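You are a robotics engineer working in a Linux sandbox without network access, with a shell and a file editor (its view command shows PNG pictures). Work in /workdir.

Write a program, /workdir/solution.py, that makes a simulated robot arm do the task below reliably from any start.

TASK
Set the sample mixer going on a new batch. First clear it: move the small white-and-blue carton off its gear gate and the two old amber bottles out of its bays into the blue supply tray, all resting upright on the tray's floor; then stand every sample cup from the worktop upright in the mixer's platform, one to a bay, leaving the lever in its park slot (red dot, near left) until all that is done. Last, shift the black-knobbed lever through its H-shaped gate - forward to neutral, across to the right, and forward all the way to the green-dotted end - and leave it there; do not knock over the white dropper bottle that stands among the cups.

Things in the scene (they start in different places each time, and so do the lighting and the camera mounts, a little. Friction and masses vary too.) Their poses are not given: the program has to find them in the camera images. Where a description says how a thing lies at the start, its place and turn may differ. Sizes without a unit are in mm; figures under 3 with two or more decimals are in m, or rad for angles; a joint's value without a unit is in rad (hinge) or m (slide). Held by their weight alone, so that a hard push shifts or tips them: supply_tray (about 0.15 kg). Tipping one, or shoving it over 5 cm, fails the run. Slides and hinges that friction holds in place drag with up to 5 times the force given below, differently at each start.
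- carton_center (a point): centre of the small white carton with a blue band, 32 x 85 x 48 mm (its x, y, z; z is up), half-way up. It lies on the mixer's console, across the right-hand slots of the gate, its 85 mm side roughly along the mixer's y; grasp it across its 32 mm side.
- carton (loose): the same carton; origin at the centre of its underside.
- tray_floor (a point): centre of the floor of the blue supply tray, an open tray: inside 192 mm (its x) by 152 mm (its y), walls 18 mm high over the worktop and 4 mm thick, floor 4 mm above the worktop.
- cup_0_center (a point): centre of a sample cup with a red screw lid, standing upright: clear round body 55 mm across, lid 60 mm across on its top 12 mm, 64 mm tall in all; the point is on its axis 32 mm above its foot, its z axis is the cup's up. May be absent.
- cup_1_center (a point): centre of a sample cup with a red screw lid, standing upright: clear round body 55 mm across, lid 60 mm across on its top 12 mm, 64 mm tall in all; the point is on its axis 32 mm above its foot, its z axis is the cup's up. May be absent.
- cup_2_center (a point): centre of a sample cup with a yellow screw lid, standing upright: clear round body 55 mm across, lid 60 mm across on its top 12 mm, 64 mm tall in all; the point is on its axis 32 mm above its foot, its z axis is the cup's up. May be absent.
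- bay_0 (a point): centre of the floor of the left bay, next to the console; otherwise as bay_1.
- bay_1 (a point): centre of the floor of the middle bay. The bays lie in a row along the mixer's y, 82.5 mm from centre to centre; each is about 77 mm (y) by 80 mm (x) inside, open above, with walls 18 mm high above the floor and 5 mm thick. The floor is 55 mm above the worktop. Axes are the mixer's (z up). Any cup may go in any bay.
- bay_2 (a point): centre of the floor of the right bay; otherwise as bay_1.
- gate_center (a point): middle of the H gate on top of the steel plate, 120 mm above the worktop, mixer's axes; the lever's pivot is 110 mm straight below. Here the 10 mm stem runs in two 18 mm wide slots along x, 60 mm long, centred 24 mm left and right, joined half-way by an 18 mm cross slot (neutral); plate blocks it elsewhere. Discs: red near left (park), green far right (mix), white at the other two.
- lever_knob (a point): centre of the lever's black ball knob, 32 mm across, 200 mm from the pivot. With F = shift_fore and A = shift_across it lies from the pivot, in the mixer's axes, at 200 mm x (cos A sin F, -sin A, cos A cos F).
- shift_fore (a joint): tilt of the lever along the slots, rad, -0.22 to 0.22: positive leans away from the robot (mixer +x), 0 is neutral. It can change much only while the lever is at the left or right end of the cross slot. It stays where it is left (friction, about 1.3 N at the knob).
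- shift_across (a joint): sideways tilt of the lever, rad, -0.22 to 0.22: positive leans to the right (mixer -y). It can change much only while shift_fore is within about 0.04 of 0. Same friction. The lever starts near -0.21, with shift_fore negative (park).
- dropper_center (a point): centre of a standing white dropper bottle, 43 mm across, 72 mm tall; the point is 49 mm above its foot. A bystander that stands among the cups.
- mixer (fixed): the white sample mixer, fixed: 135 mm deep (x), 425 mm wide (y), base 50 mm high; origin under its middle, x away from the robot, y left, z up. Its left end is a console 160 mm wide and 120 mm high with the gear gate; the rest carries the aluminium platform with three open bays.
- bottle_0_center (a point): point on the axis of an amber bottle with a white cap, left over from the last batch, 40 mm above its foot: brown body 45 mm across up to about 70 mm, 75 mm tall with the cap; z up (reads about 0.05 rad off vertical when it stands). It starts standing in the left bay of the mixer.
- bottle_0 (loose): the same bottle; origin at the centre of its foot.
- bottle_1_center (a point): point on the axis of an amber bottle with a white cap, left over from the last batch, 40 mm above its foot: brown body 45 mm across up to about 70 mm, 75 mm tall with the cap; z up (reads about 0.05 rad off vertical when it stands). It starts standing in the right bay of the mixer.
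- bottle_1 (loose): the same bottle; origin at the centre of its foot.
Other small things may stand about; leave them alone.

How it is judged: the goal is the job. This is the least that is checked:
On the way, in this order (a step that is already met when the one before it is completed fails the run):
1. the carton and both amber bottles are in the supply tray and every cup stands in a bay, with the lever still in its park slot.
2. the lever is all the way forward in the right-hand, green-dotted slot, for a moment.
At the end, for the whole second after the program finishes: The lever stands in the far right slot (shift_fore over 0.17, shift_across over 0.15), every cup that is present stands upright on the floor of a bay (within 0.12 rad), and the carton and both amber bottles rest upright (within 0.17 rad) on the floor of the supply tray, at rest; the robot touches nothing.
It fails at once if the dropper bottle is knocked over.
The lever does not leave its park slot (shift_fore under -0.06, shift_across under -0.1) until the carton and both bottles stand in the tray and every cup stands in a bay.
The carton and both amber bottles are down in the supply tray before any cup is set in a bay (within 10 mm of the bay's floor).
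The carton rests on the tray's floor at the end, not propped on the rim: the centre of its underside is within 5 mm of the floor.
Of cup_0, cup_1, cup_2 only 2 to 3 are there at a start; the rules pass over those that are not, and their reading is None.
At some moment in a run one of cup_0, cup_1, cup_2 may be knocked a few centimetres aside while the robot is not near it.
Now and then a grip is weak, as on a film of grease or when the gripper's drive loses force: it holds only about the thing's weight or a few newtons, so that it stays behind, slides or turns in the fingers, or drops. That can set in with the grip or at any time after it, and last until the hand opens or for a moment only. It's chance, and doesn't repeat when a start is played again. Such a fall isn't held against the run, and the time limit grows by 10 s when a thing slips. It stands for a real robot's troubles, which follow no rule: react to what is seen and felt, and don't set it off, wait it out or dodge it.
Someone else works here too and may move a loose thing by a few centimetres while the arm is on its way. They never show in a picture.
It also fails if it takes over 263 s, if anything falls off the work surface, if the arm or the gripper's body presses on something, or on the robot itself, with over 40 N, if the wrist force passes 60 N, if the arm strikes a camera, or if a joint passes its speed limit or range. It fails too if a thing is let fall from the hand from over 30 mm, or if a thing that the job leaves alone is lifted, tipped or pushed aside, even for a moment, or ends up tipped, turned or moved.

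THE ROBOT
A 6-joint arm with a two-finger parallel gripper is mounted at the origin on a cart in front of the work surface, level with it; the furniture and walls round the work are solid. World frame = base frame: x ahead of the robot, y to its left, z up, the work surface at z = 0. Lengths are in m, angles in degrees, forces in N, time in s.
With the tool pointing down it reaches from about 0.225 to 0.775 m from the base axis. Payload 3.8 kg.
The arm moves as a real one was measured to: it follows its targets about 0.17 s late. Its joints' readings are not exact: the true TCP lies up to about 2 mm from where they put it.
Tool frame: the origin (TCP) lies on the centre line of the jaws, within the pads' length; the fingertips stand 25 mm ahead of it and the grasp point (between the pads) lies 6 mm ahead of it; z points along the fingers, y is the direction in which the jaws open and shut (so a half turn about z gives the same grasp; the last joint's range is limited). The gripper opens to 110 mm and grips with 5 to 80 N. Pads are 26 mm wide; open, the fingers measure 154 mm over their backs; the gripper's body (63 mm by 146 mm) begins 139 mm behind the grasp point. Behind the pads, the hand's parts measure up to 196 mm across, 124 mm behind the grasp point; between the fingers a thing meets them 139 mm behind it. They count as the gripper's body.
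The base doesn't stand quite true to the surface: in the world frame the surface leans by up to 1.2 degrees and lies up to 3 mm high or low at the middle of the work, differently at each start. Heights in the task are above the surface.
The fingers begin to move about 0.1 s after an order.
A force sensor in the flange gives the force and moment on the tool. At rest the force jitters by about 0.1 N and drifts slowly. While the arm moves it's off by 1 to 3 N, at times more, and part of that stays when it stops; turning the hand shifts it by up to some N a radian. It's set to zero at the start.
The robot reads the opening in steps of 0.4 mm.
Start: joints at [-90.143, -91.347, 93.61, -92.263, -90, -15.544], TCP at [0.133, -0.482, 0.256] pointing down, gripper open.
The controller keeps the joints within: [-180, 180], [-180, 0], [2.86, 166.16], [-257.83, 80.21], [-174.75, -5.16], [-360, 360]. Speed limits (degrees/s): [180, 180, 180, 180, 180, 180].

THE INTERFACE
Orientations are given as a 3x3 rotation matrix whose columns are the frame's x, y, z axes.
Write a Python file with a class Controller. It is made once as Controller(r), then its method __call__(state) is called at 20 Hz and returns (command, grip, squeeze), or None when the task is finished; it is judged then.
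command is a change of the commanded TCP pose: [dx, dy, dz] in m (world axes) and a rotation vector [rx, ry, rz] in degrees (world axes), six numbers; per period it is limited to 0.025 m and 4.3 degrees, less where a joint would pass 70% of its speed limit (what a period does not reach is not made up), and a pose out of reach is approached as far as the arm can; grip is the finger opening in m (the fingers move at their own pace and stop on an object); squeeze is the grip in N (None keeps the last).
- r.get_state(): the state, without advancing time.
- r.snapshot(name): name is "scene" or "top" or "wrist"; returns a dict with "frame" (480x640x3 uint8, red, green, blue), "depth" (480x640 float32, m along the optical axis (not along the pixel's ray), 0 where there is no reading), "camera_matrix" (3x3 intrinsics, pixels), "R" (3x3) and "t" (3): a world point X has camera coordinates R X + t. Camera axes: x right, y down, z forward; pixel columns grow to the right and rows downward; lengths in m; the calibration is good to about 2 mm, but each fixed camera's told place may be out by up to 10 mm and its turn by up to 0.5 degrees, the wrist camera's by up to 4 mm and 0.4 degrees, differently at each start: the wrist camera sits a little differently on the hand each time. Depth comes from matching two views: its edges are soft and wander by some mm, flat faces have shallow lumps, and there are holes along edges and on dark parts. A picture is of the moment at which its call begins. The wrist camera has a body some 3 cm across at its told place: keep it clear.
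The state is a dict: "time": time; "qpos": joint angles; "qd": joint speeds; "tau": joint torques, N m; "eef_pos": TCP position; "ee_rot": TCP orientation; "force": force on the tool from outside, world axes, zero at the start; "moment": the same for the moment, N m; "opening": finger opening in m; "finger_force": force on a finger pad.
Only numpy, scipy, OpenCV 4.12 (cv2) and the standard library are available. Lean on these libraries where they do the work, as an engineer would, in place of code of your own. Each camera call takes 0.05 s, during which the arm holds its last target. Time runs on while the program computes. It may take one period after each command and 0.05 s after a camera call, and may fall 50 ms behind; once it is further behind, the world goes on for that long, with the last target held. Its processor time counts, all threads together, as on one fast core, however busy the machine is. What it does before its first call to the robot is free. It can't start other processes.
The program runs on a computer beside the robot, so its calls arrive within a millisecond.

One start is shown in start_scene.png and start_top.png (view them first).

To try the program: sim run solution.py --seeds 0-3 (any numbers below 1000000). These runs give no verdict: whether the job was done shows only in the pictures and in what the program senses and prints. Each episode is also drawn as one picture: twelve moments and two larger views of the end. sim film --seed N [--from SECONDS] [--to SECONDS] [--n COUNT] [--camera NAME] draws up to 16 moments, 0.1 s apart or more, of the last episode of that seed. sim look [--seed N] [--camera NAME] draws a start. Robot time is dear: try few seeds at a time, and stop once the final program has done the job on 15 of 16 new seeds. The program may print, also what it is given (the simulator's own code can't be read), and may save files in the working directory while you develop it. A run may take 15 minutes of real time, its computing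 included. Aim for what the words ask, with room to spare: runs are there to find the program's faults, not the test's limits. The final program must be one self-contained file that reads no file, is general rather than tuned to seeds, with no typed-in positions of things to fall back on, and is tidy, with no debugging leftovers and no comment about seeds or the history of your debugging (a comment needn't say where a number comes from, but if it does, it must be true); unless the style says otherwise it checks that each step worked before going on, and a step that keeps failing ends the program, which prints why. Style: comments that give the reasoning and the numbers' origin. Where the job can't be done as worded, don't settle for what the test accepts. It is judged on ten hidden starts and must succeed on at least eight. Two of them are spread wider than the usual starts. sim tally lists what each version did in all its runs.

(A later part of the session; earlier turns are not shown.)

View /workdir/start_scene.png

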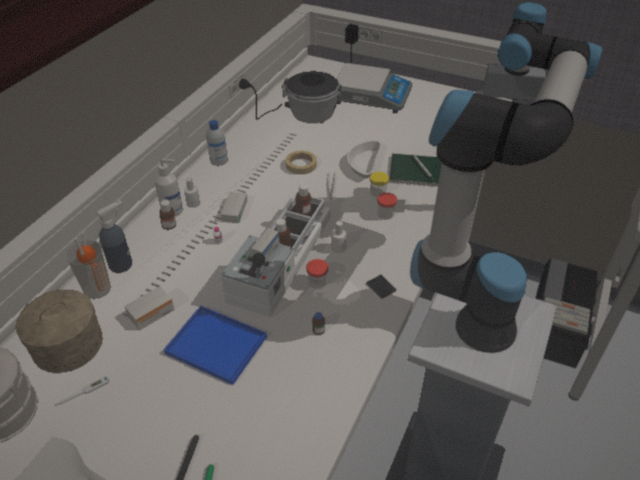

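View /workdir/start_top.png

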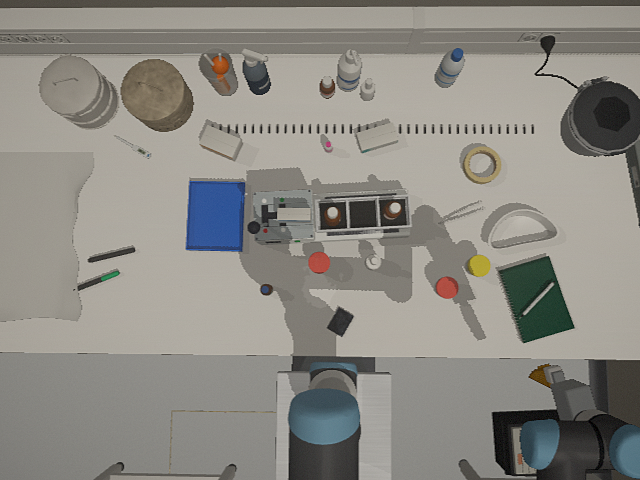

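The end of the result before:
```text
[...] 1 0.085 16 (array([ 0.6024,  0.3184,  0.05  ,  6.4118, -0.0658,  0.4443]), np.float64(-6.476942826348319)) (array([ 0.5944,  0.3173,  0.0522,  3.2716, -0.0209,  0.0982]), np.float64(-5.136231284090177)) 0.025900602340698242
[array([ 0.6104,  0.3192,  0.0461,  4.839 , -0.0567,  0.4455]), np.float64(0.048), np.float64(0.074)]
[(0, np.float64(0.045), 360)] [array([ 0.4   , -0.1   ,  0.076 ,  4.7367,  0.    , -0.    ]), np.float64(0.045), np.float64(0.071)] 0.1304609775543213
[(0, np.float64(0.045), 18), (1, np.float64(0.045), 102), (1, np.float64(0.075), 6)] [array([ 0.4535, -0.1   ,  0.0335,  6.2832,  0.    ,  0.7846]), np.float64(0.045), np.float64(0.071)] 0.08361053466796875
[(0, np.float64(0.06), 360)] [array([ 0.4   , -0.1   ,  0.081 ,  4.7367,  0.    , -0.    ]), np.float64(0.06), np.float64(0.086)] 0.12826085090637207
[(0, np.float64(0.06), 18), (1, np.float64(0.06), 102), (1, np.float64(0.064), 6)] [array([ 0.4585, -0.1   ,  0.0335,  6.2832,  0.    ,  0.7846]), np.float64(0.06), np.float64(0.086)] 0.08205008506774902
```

```bash
cd /workdir && rm -f data/r_*; awk 'length>120' solution.py; md5sum solution.py; sim run solution.py --seeds 200-203
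```

```text
dc471cfca0c84047e6321a4128985e1f  solution.py
seed 200: ran (122.86 s, 2.66 s of it while the program computed)
  peaks (forces smoothed over 0.04 s; joint_speed as a share of its limit): {'wrist_N': 12.11, 'joint_speed': 0.36}
  printed:
     21.7 s  carton in place
     38.5 s  bottle in place
     55.7 s  bottle in place
     71.7 s  cup in place
     85.1 s  cup in place
     98.2 s  cup in place
    104.8 s  lever at fore -0.172, across -0.211
    117.5 s  lever at fore 0.215, across 0.219
    121.5 s  done
seed 201: ran (123.86 s, 2.71 s of it while the program computed)
  peaks (forces smoothed over 0.04 s; joint_speed as a share of its limit): {'wrist_N': 13.22, 'joint_speed': 0.37}; upsets: ['cup_1 knocked at 10.1 s']
  printed:
     21.6 s  carton in place
     38.1 s  bottle in place
     55.9 s  bottle in place
     72.5 s  cup in place
     85.6 s  cup in place
     98.6 s  cup in place
    105.2 s  lever at fore -0.205, across -0.212
    118.4 s  lever at fore 0.220, across 0.205
    122.5 s  done
seed 202: ran (128.86 s, 2.56 s of it while the program computed)
  peaks (forces smoothed over 0.04 s; joint_speed as a share of its limit): {'wrist_N': 13.44, 'joint_speed': 0.42}; upsets: ['cup_0 knocked at 31.5 s']
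  printed:
     21.7 s  carton in place
     38.4 s  bottle in place
     55.7 s  bottle in place
     71.9 s  cup in place
     85.7 s  cup in place
    100.7 s  cup in place
    107.1 s  lever at fore -0.217, across -0.224
    123.4 s  lever at fore 0.221, across 0.205
    127.5 s  done
seed 203: ran (114.96 s, 2.86 s of it while the program computed)
  peaks (forces smoothed over 0.04 s; joint_speed as a share of its limit): {'wrist_N': 10.82, 'joint_speed': 0.36}; upsets: ['cup_2 knocked at 13.7 s', 'supply_tray was moved 23 mm at 16.0 s']
  printed:
     22.8 s  carton in place
     39.2 s  bottle in place
     56.6 s  bottle in place
     73.4 s  cup in place
     87.4 s  cup in place
     94.5 s  lever at fore -0.146, across -0.225
    108.0 s  lever at fore 0.219, across 0.213
    113.6 s  done
seed 200 drawn, picture: /workdir/pics/film_51_200.png
seed 201 drawn, picture: /workdir/pics/film_51_201.png
seed 202 drawn, picture: /workdir/pics/film_51_202.png
seed 203 drawn, picture: /workdir/pics/film_51_203.png
4 run
```

```bash
cd /workdir && cat > ends.py <<'E'
import sys,cv2,glob,numpy as np
ims=[]
for s in sys.argv[1:]:
    f=max(glob.glob(f'pics/film_*_{s}.png'),key=lambda f:int(f.split('_')[1]));a=cv2.imread(f)[675:].copy();cv2.putText(a,s,(500,40),0,1.2,(0,0,255),3);ims.append(a)
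cv2.imwrite('m.png',np.vstack(ims))
E
python3 ends.py 200 201 202 203
```

View /workdir/m.png

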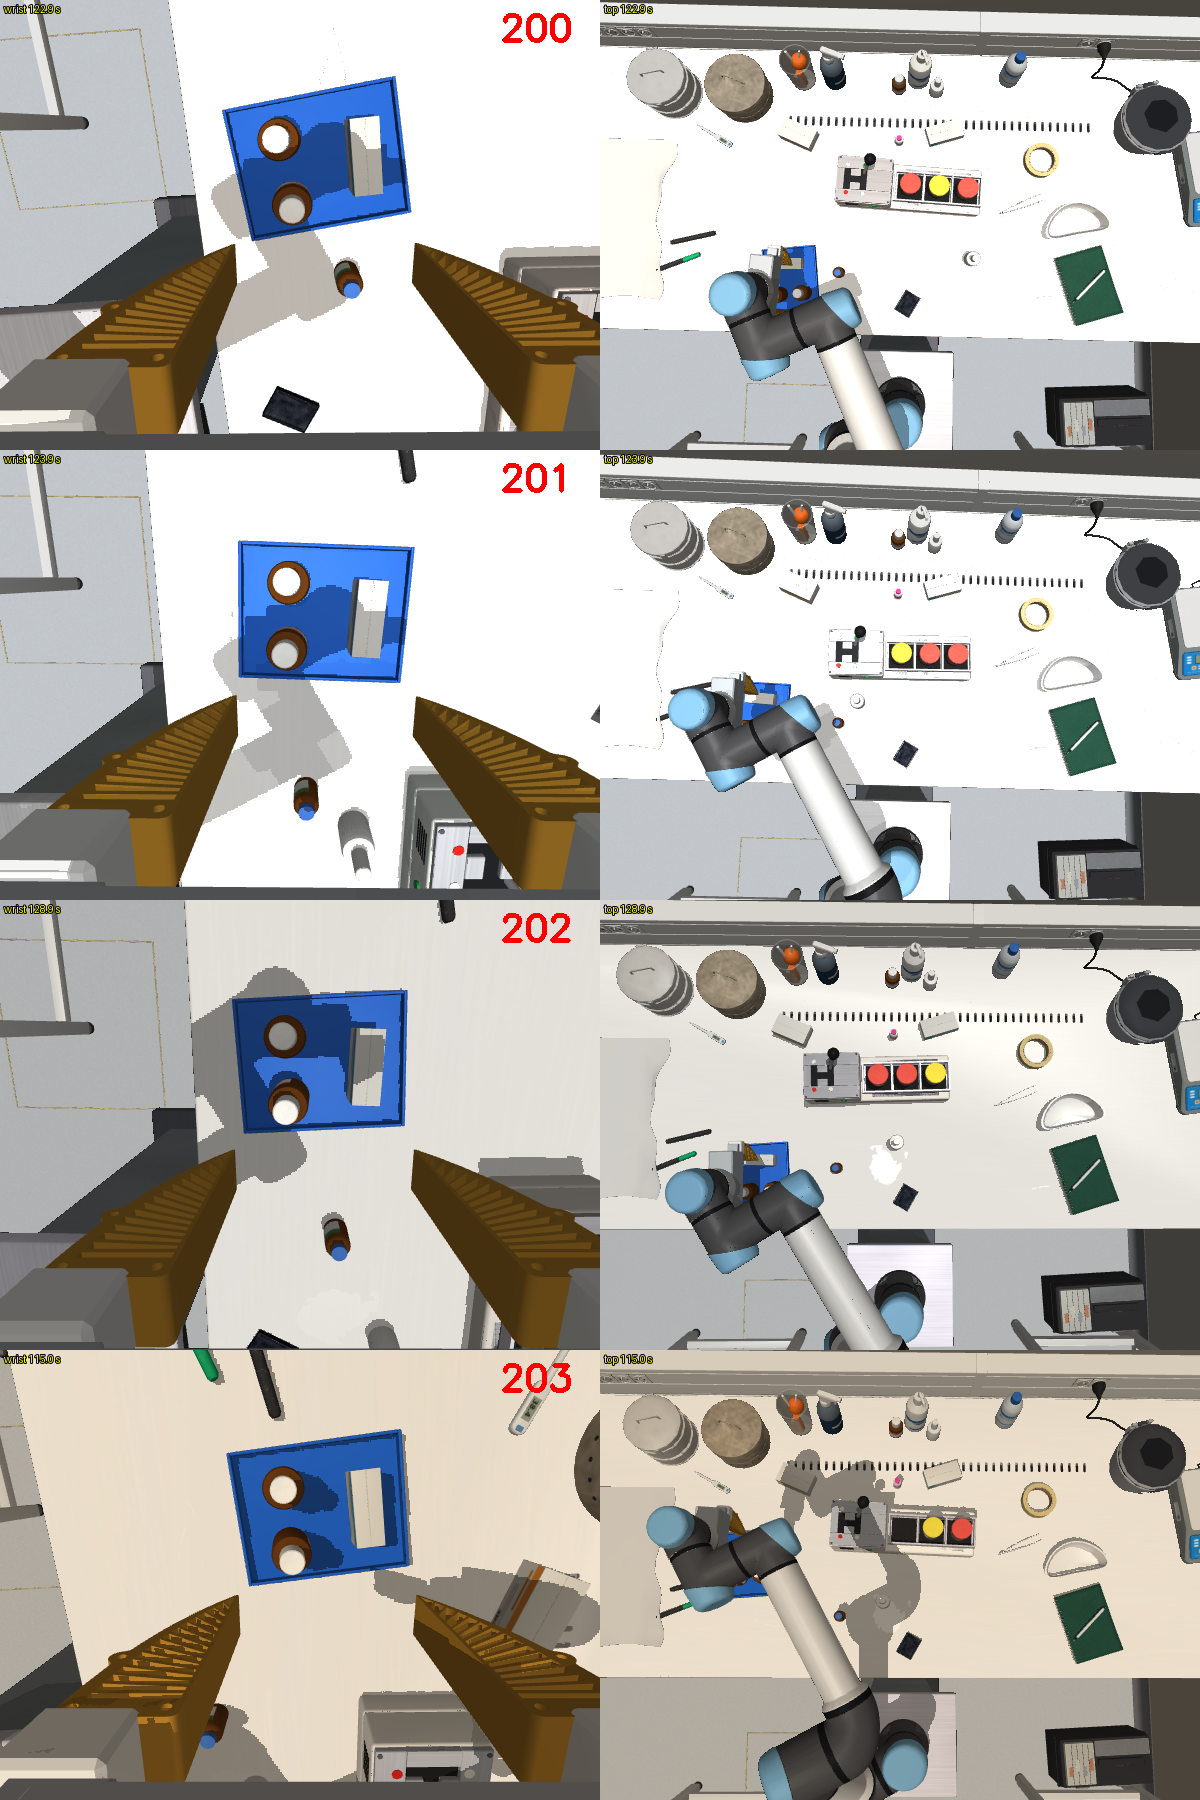

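```bash
cd /workdir && sim run solution.py --seeds 204-207 && python3 ends.py 204 205 206 207
```

View /workdir/m.png

```text
seed 204: ran (125.74 s, 3.59 s of it while the program computed)
  peaks (forces smoothed over 0.04 s; joint_speed as a share of its limit): {'wrist_N': 13.86, 'joint_speed': 0.38}; upsets: ['cup_0 knocked at 22.3 s']
  printed:
     21.3 s  carton in place
     37.0 s  bottle in place
     53.3 s  bottle in place
     68.6 s  cup in place
     83.2 s  cup in place
     96.8 s  cup in place
    103.2 s  lever at fore -0.211, across -0.218
    120.4 s  lever at fore 0.222, across 0.214
    124.4 s  done
seed 205: ran (111.94 s, 2.69 s of it while the program computed)
  peaks (forces smoothed over 0.04 s; joint_speed as a share of its limit): {'wrist_N': 10.1, 'joint_speed': 0.37}; upsets: ['cup_1 knocked at 12.6 s', 'supply_tray was moved 21 mm at 15.5 s']
  printed:
     22.7 s  carton in place
     38.1 s  bottle in place
     54.4 s  bottle in place
     71.1 s  cup in place
     85.3 s  cup in place
     91.7 s  lever at fore -0.181, across -0.201
    106.4 s  lever at fore 0.220, across 0.213
    110.6 s  done
seed 206: ran (130.82 s, 2.83 s of it while the program computed)
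  peaks (forces smoothed over 0.04 s; joint_speed as a share of its limit): {'wrist_N': 10.21, 'joint_speed': 0.37}; upsets: ['supply_tray was moved 22 mm at 15.6 s', 'cup_1 knocked at 56.1 s']
  printed:
     22.9 s  carton in place
     39.0 s  bottle in place
     46.4 s  weak grip on the bottle: putting it back
     64.0 s  bottle in place
     80.5 s  cup in place
     93.8 s  cup in place
    106.2 s  cup in place
    112.5 s  lever at fore -0.199, across -0.220
    125.5 s  lever at fore 0.216, across 0.220
    129.5 s  done
seed 207: ran (138.12 s, 3.12 s of it while the program computed)
  peaks (forces smoothed over 0.04 s; joint_speed as a share of its limit): {'wrist_N': 12.84, 'joint_speed': 0.36}; upsets: ['supply_tray was moved 16 mm at 15.3 s', 'cup_1 knocked at 43.1 s']
  printed:
     22.8 s  carton in place
     39.7 s  bottle in place
     57.5 s  bottle in place
     72.9 s  cup in place
     86.8 s  cup in place
     93.7 s  weak grip on the cup: putting it back
    110.6 s  cup in place
    117.0 s  lever at fore -0.199, across -0.219
    132.7 s  lever at fore 0.223, across 0.209
    136.8 s  done
seed 204 drawn, picture: /workdir/pics/film_55_204.png
seed 205 drawn, picture: /workdir/pics/film_55_205.png
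seed 206 drawn, picture: /workdir/pics/film_55_206.png
seed 207 drawn, picture: /workdir/pics/film_55_207.png
4 run
```

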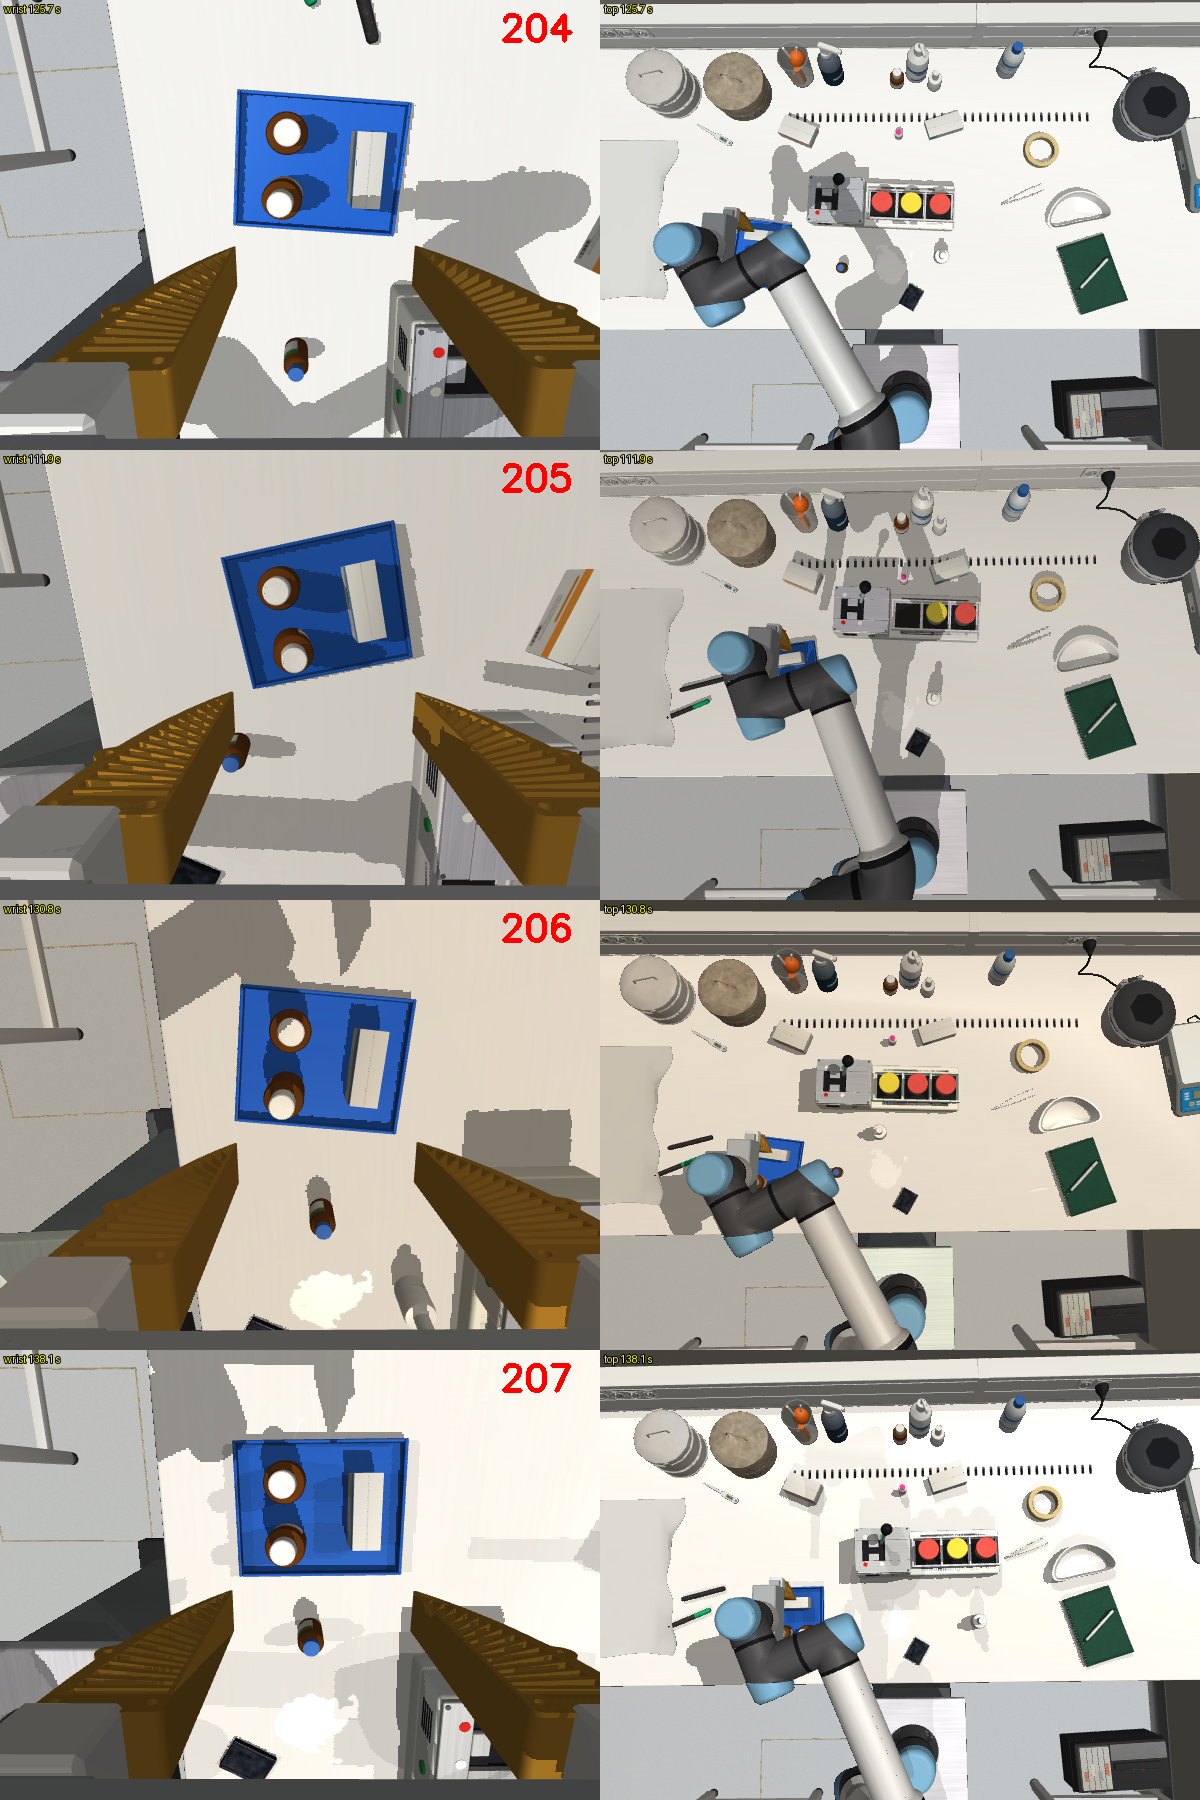

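```bash
cd /workdir && sim run solution.py --seeds 208-211 && python3 ends.py 208 209 210 211
```

View /workdir/m.png

```text
seed 208: ran (112.29 s, 2.39 s of it while the program computed)
  peaks (forces smoothed over 0.04 s; joint_speed as a share of its limit): {'wrist_N': 13.23, 'joint_speed': 0.37}; upsets: ['cup_0 knocked at 29.3 s']
  printed:
     20.9 s  carton in place
     37.2 s  bottle in place
     54.5 s  bottle in place
     69.6 s  cup in place
     84.0 s  cup in place
     90.9 s  lever at fore -0.203, across -0.206
    106.8 s  lever at fore 0.221, across 0.213
    110.9 s  done
seed 209: ran (107.92 s, 2.32 s of it while the program computed)
  peaks (forces smoothed over 0.04 s; joint_speed as a share of its limit): {'wrist_N': 12.92, 'joint_speed': 0.37}
  printed:
     22.1 s  carton in place
     37.6 s  bottle in place
     54.1 s  bottle in place
     70.3 s  cup in place
     83.3 s  cup in place
     89.1 s  lever at fore -0.163, across -0.212
    102.8 s  lever at fore 0.221, across 0.208
    106.6 s  done
seed 210: ran (120.06 s, 3.51 s of it while the program computed)
  peaks (forces smoothed over 0.04 s; joint_speed as a share of its limit): {'wrist_N': 10.47, 'joint_speed': 0.36}; upsets: ['supply_tray was moved 23 mm at 14.9 s', 'cup_1 knocked at 39.6 s']
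  printed:
     22.0 s  carton in place
     37.4 s  bottle in place
     54.1 s  bottle in place
     69.3 s  cup in place
     83.2 s  cup in place
     96.0 s  cup in place
    102.1 s  lever at fore -0.221, across -0.218
    114.9 s  lever at fore 0.224, across 0.221
    118.7 s  done
seed 211: ran (125.95 s, 2.8 s of it while the program computed)
  peaks (forces smoothed over 0.04 s; joint_speed as a share of its limit): {'wrist_N': 9.34, 'joint_speed': 0.37}; upsets: ['supply_tray was moved 22 mm at 15.6 s', 'cup_2 knocked at 26.3 s']
  printed:
     22.4 s  carton in place
     38.0 s  bottle in place
     54.7 s  bottle in place
     71.1 s  cup in place
     84.4 s  cup in place
     98.8 s  cup in place
    104.8 s  lever at fore -0.201, across -0.220
    120.8 s  lever at fore 0.224, across 0.209
    124.6 s  done
seed 208 drawn, picture: /workdir/pics/film_59_208.png
seed 209 drawn, picture: /workdir/pics/film_59_209.png
seed 210 drawn, picture: /workdir/pics/film_59_210.png
seed 211 drawn, picture: /workdir/pics/film_59_211.png
4 run
```

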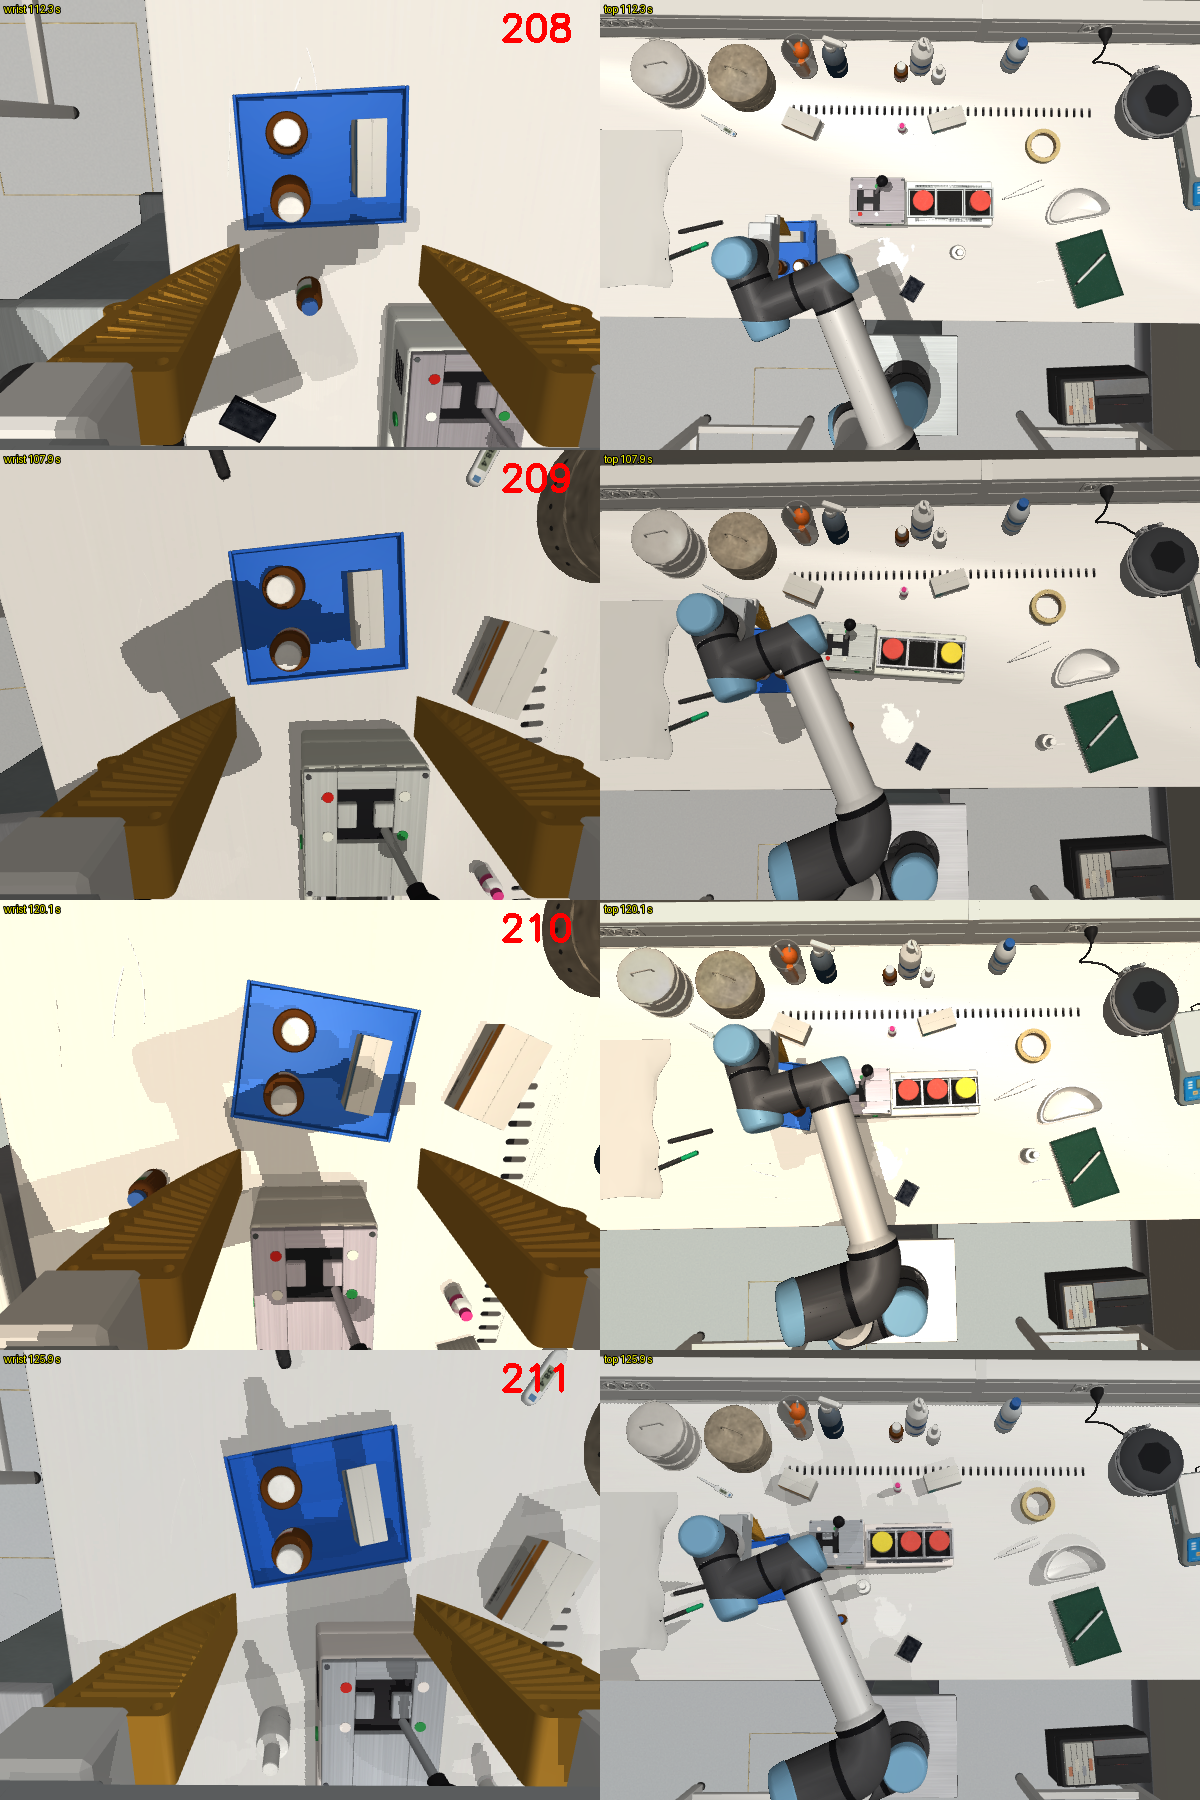

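```bash
cd /workdir && sim run solution.py --seeds 212-215 && python3 ends.py 212 213 214 215
```

View /workdir/m.png

```bash
cd /workdir && python3 - <<'E'
import cv2,glob,numpy as np
ims=[]
for s in range(200,216):
    f=glob.glob(f'pics/film_*_{s}.png')[0];a=cv2.resize(cv2.imread(f)[50:200,60:260],None,fx=2.2,fy=2.2,interpolation=cv2.INTER_CUBIC);cv2.putText(a,str(s),(5,30),0,1,(0,0,255),2);ims.append(a)
cv2.imwrite('m1.png',np.vstack([np.hstack(ims[i:i+4]) for i in range(0,16,4)]))
E
```

View /workdir/m1.png

```text
seed 212: ran (106.58 s, 2.43 s of it while the program computed)
  peaks (forces smoothed over 0.04 s; joint_speed as a share of its limit): {'wrist_N': 8.87, 'joint_speed': 0.36}
  printed:
     20.9 s  carton in place
     36.6 s  bottle in place
     53.4 s  bottle in place
     68.3 s  cup in place
     81.3 s  cup in place
     87.8 s  lever at fore -0.213, across -0.217
    101.4 s  lever at fore 0.210, across 0.207
    105.2 s  done
seed 213: ran (127.75 s, 2.75 s of it while the program computed)
  peaks (forces smoothed over 0.04 s; joint_speed as a share of its limit): {'wrist_N': 11.72, 'joint_speed': 0.36}
  printed:
     21.9 s  carton in place
     38.8 s  bottle in place
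     56.8 s  bottle in place
     73.8 s  cup in place
     87.0 s  cup in place
    100.0 s  cup in place
    107.0 s  lever at fore -0.214, across -0.214
    120.8 s  lever at fore 0.221, across 0.202
    126.4 s  done
seed 214: ran (128.38 s, 2.63 s of it while the program computed)
  peaks (forces smoothed over 0.04 s; joint_speed as a share of its limit): {'wrist_N': 12.7, 'joint_speed': 0.37}; upsets: ['supply_tray was moved 24 mm at 15.2 s', 'cup_2 knocked at 20.5 s']
  printed:
     22.4 s  carton in place
     37.5 s  bottle in place
     53.5 s  bottle in place
     61.9 s  weak grip on the cup: putting it back
     77.5 s  cup in place
     91.4 s  cup in place
    104.1 s  cup in place
    109.7 s  lever at fore -0.212, across -0.213
    123.3 s  lever at fore 0.214, across 0.208
    127.0 s  done
seed 215: ran (127.33 s, 2.78 s of it while the program computed)
  peaks (forces smoothed over 0.04 s; joint_speed as a share of its limit): {'wrist_N': 9.31, 'joint_speed': 0.37}; upsets: ['supply_tray was moved 25 mm at 15.2 s', 'cup_0 knocked at 51.8 s']
  printed:
     22.4 s  carton in place
     38.0 s  bottle in place
     54.5 s  bottle in place
     72.5 s  cup in place
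     85.8 s  cup in place
    100.6 s  cup in place
    106.8 s  lever at fore -0.177, across -0.214
    122.1 s  lever at fore 0.214, across 0.215
    126.0 s  done
seed 212 drawn, picture: /workdir/pics/film_63_212.png
seed 213 drawn, picture: /workdir/pics/film_63_213.png
seed 214 drawn, picture: /workdir/pics/film_63_214.png
seed 215 drawn, picture: /workdir/pics/film_63_215.png
4 run
```

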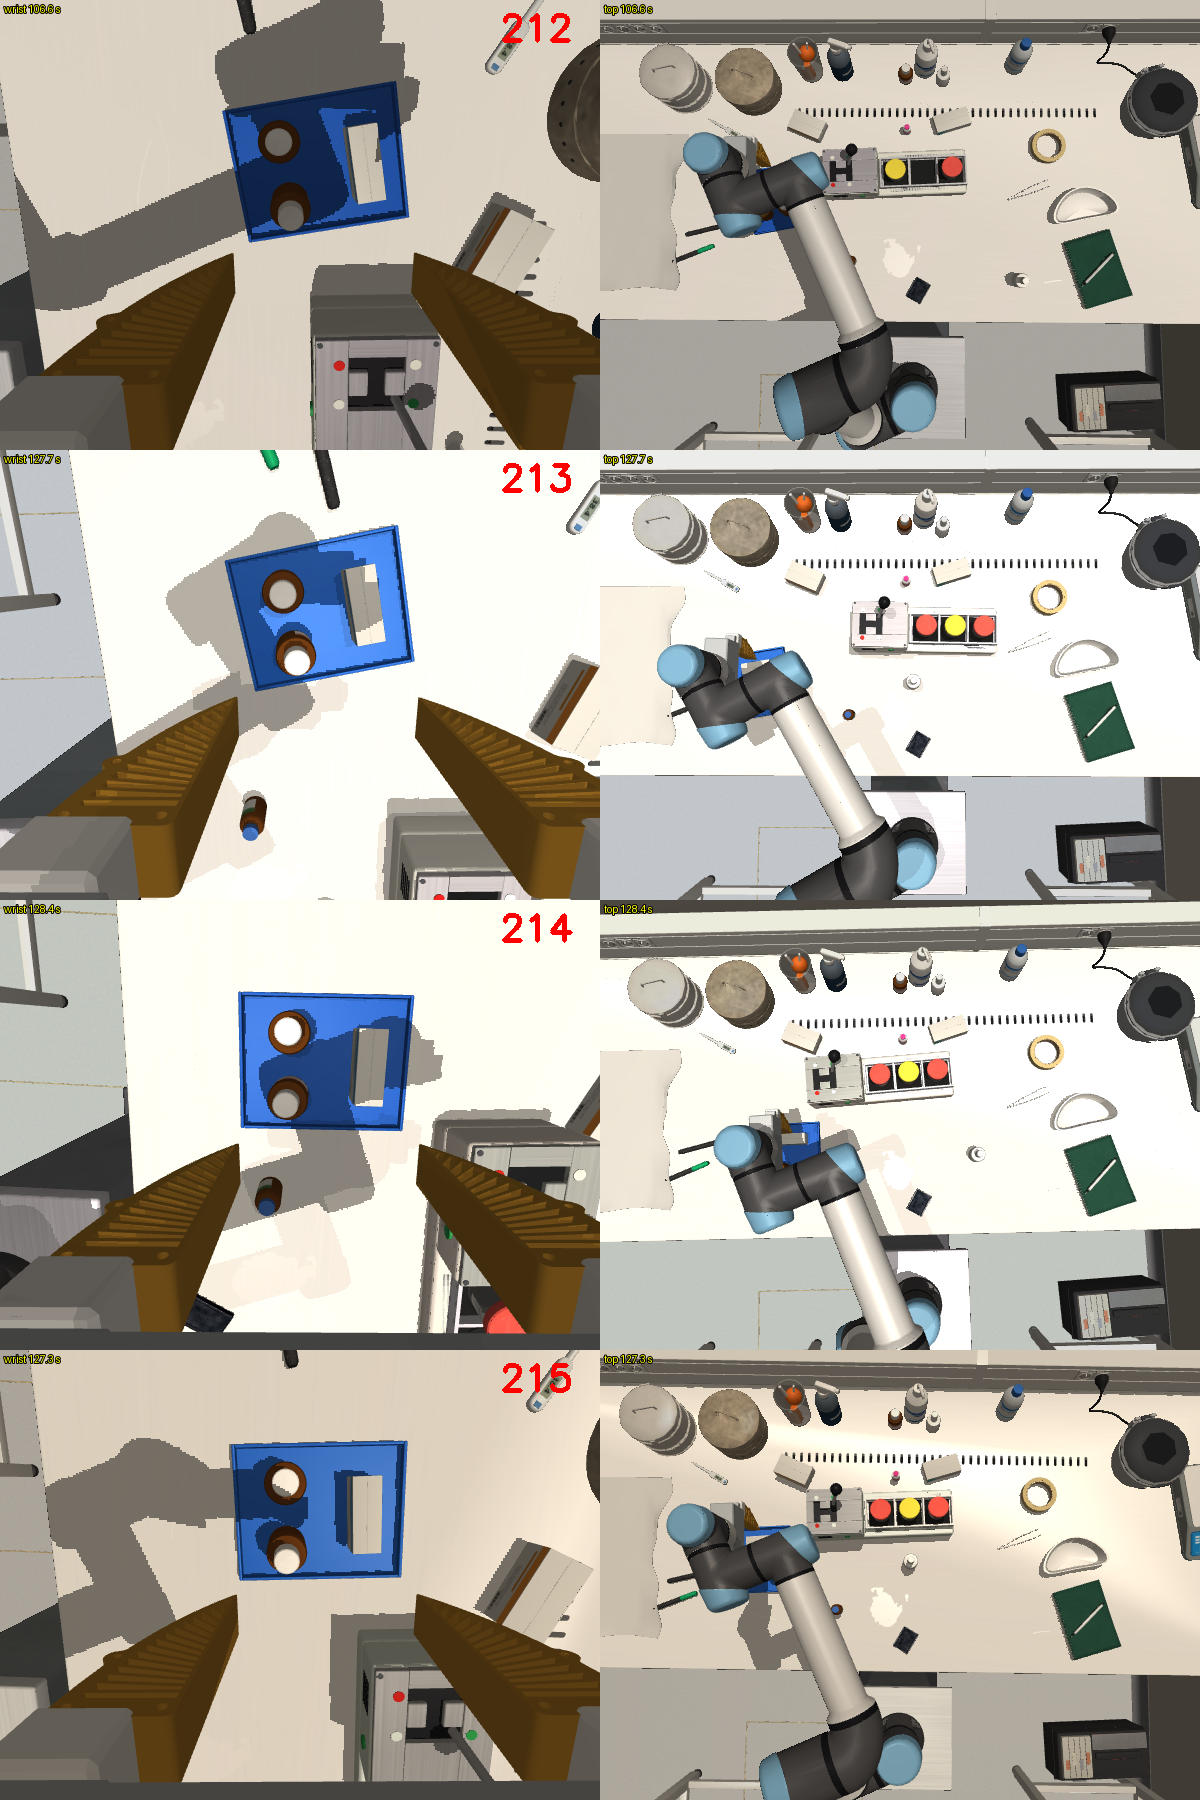

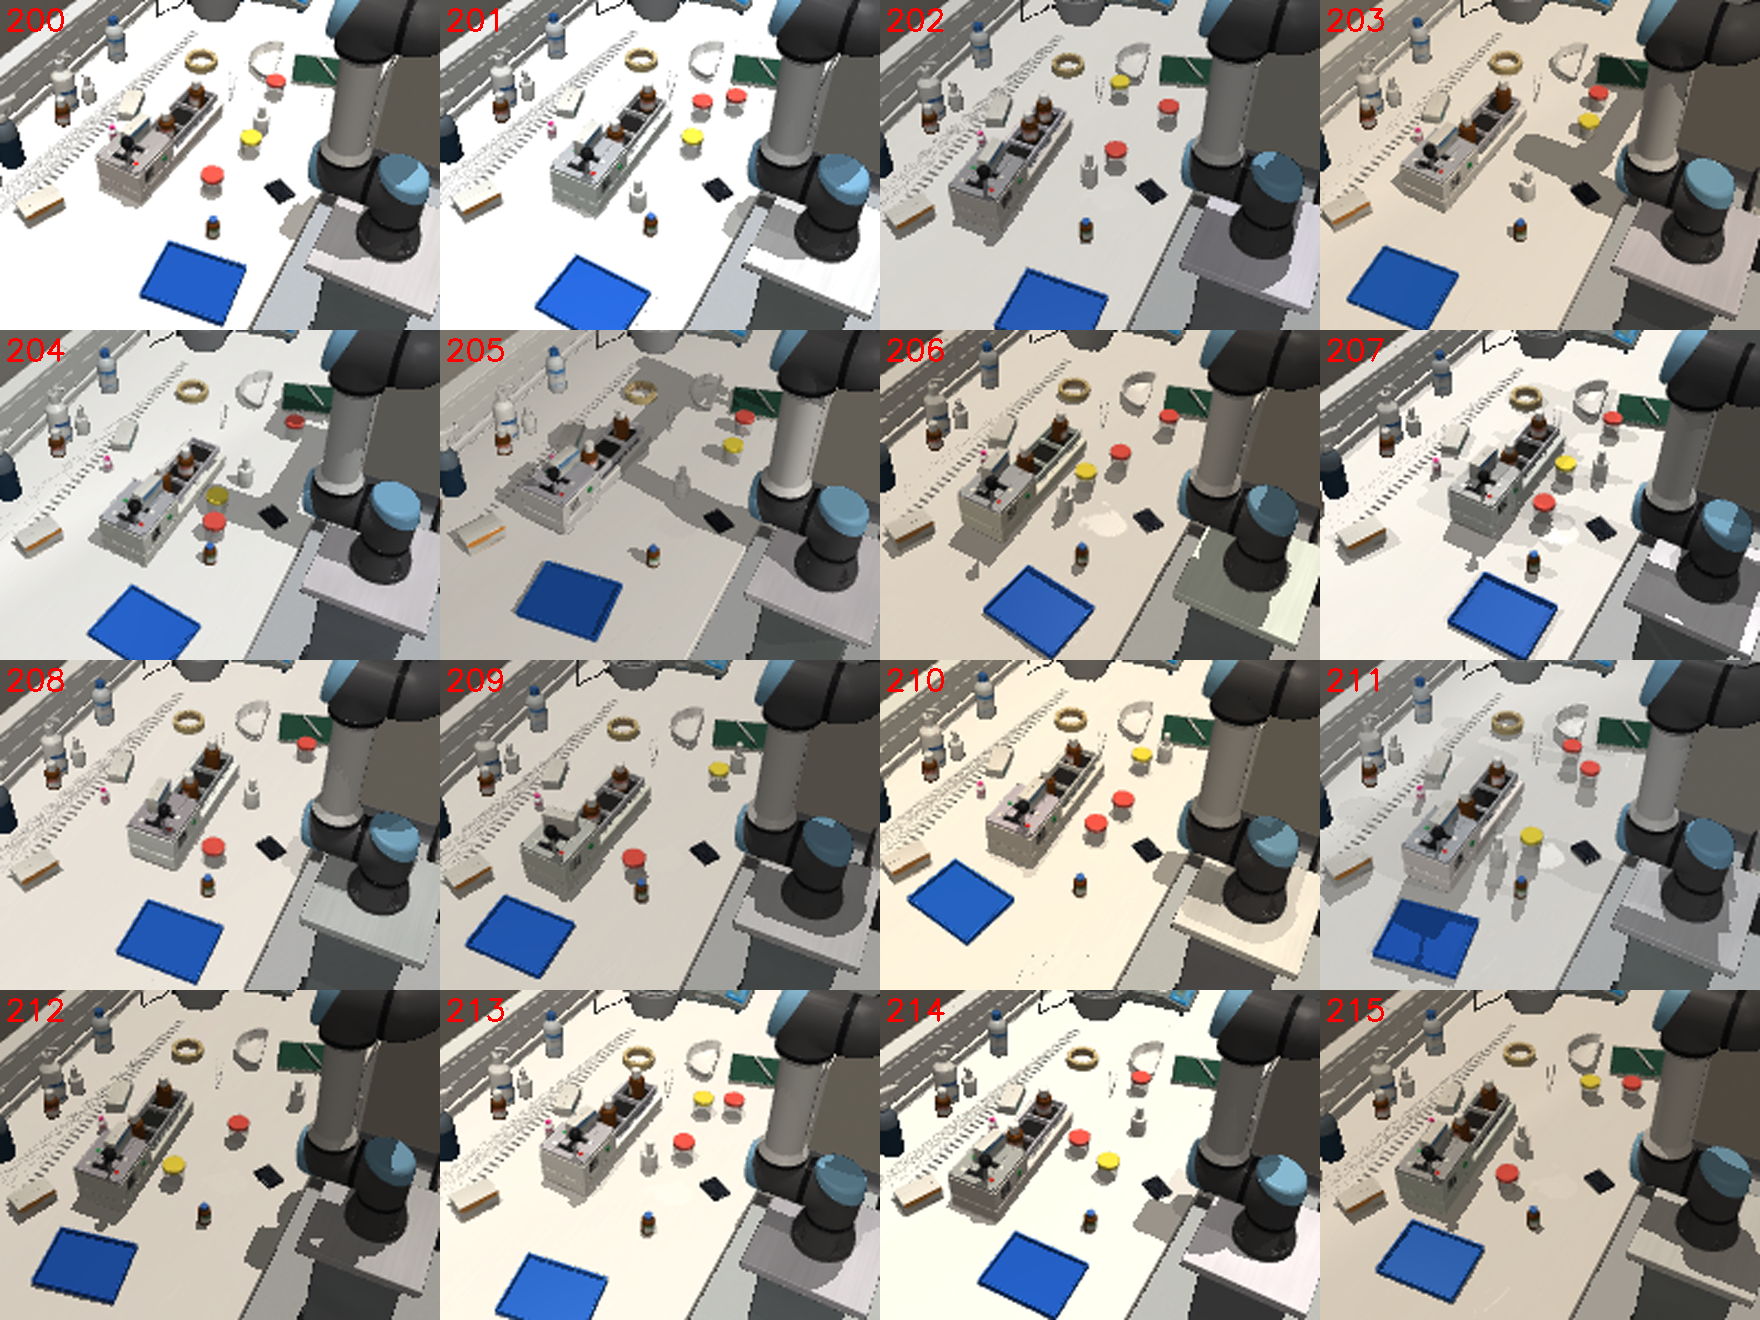

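```bash
cd /workdir && md5sum solution.py; sim tally | tail -60; grep -nE "open\(|pickle|seed[^s]|debug|TODO" solution.py; python3 -m pyflakes solution.py 2>&1 | head -3
```

```text
dc471cfca0c84047e6321a4128985e1f  solution.py
versions 1-5: 6 runs
version 6, dev.py: 3 runs, on seeds 0-2; peak wrist force 13 N, highest fall 0 mm, largest shift of a thing to be left alone 0 mm
version 7, dev.py: 3 runs, on seeds 3-5; peak wrist force 12 N, highest fall 94 mm, largest shift of a thing to be left alone 0 mm
version 8, dev.py: 3 runs, on seeds 4-6; peak wrist force 61 N, highest fall 95 mm, largest shift of a thing to be left alone 0 mm
version 9, dev.py: 3 runs, on seeds 7-9; peak wrist force 34 N, highest fall 45 mm, largest shift of a thing to be left alone 0 mm
version 10, dev.py: 4 runs, on seeds 10-13; peak wrist force 1 N, highest fall 0 mm, largest shift of a thing to be left alone 0 mm
version 11, dev.py: 4 runs, on seeds 10-13; peak wrist force 13 N, highest fall 0 mm, largest shift of a thing to be left alone 0 mm
version 12, dev.py: 4 runs, on seeds 13-16; peak wrist force 26 N, highest fall 0 mm, largest shift of a thing to be left alone 0 mm
version 13, dev.py: 4 runs, on seeds 17-20; peak wrist force 30 N, highest fall 29 mm, largest shift of a thing to be left alone 0 mm
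version 14, dev.py: 4 runs, on seeds 18,20-22; peak wrist force 16 N, highest fall 42 mm, largest shift of a thing to be left alone 0 mm
version 15, dev.py: 6 runs, on seeds 100,110,116,123,133,138; peak wrist force 15 N, highest fall 0 mm, largest shift of a thing to be left alone 0 mm
version 16, dev.py: 3 runs, on seeds 22-24; peak wrist force 21 N, highest fall 109 mm, largest shift of a thing to be left alone 1 mm
version 17, solution.py as it stands: 16 runs, on seeds 200-215; peak wrist force 14 N, highest fall 0 mm, largest shift of a thing to be left alone 0 mm
```

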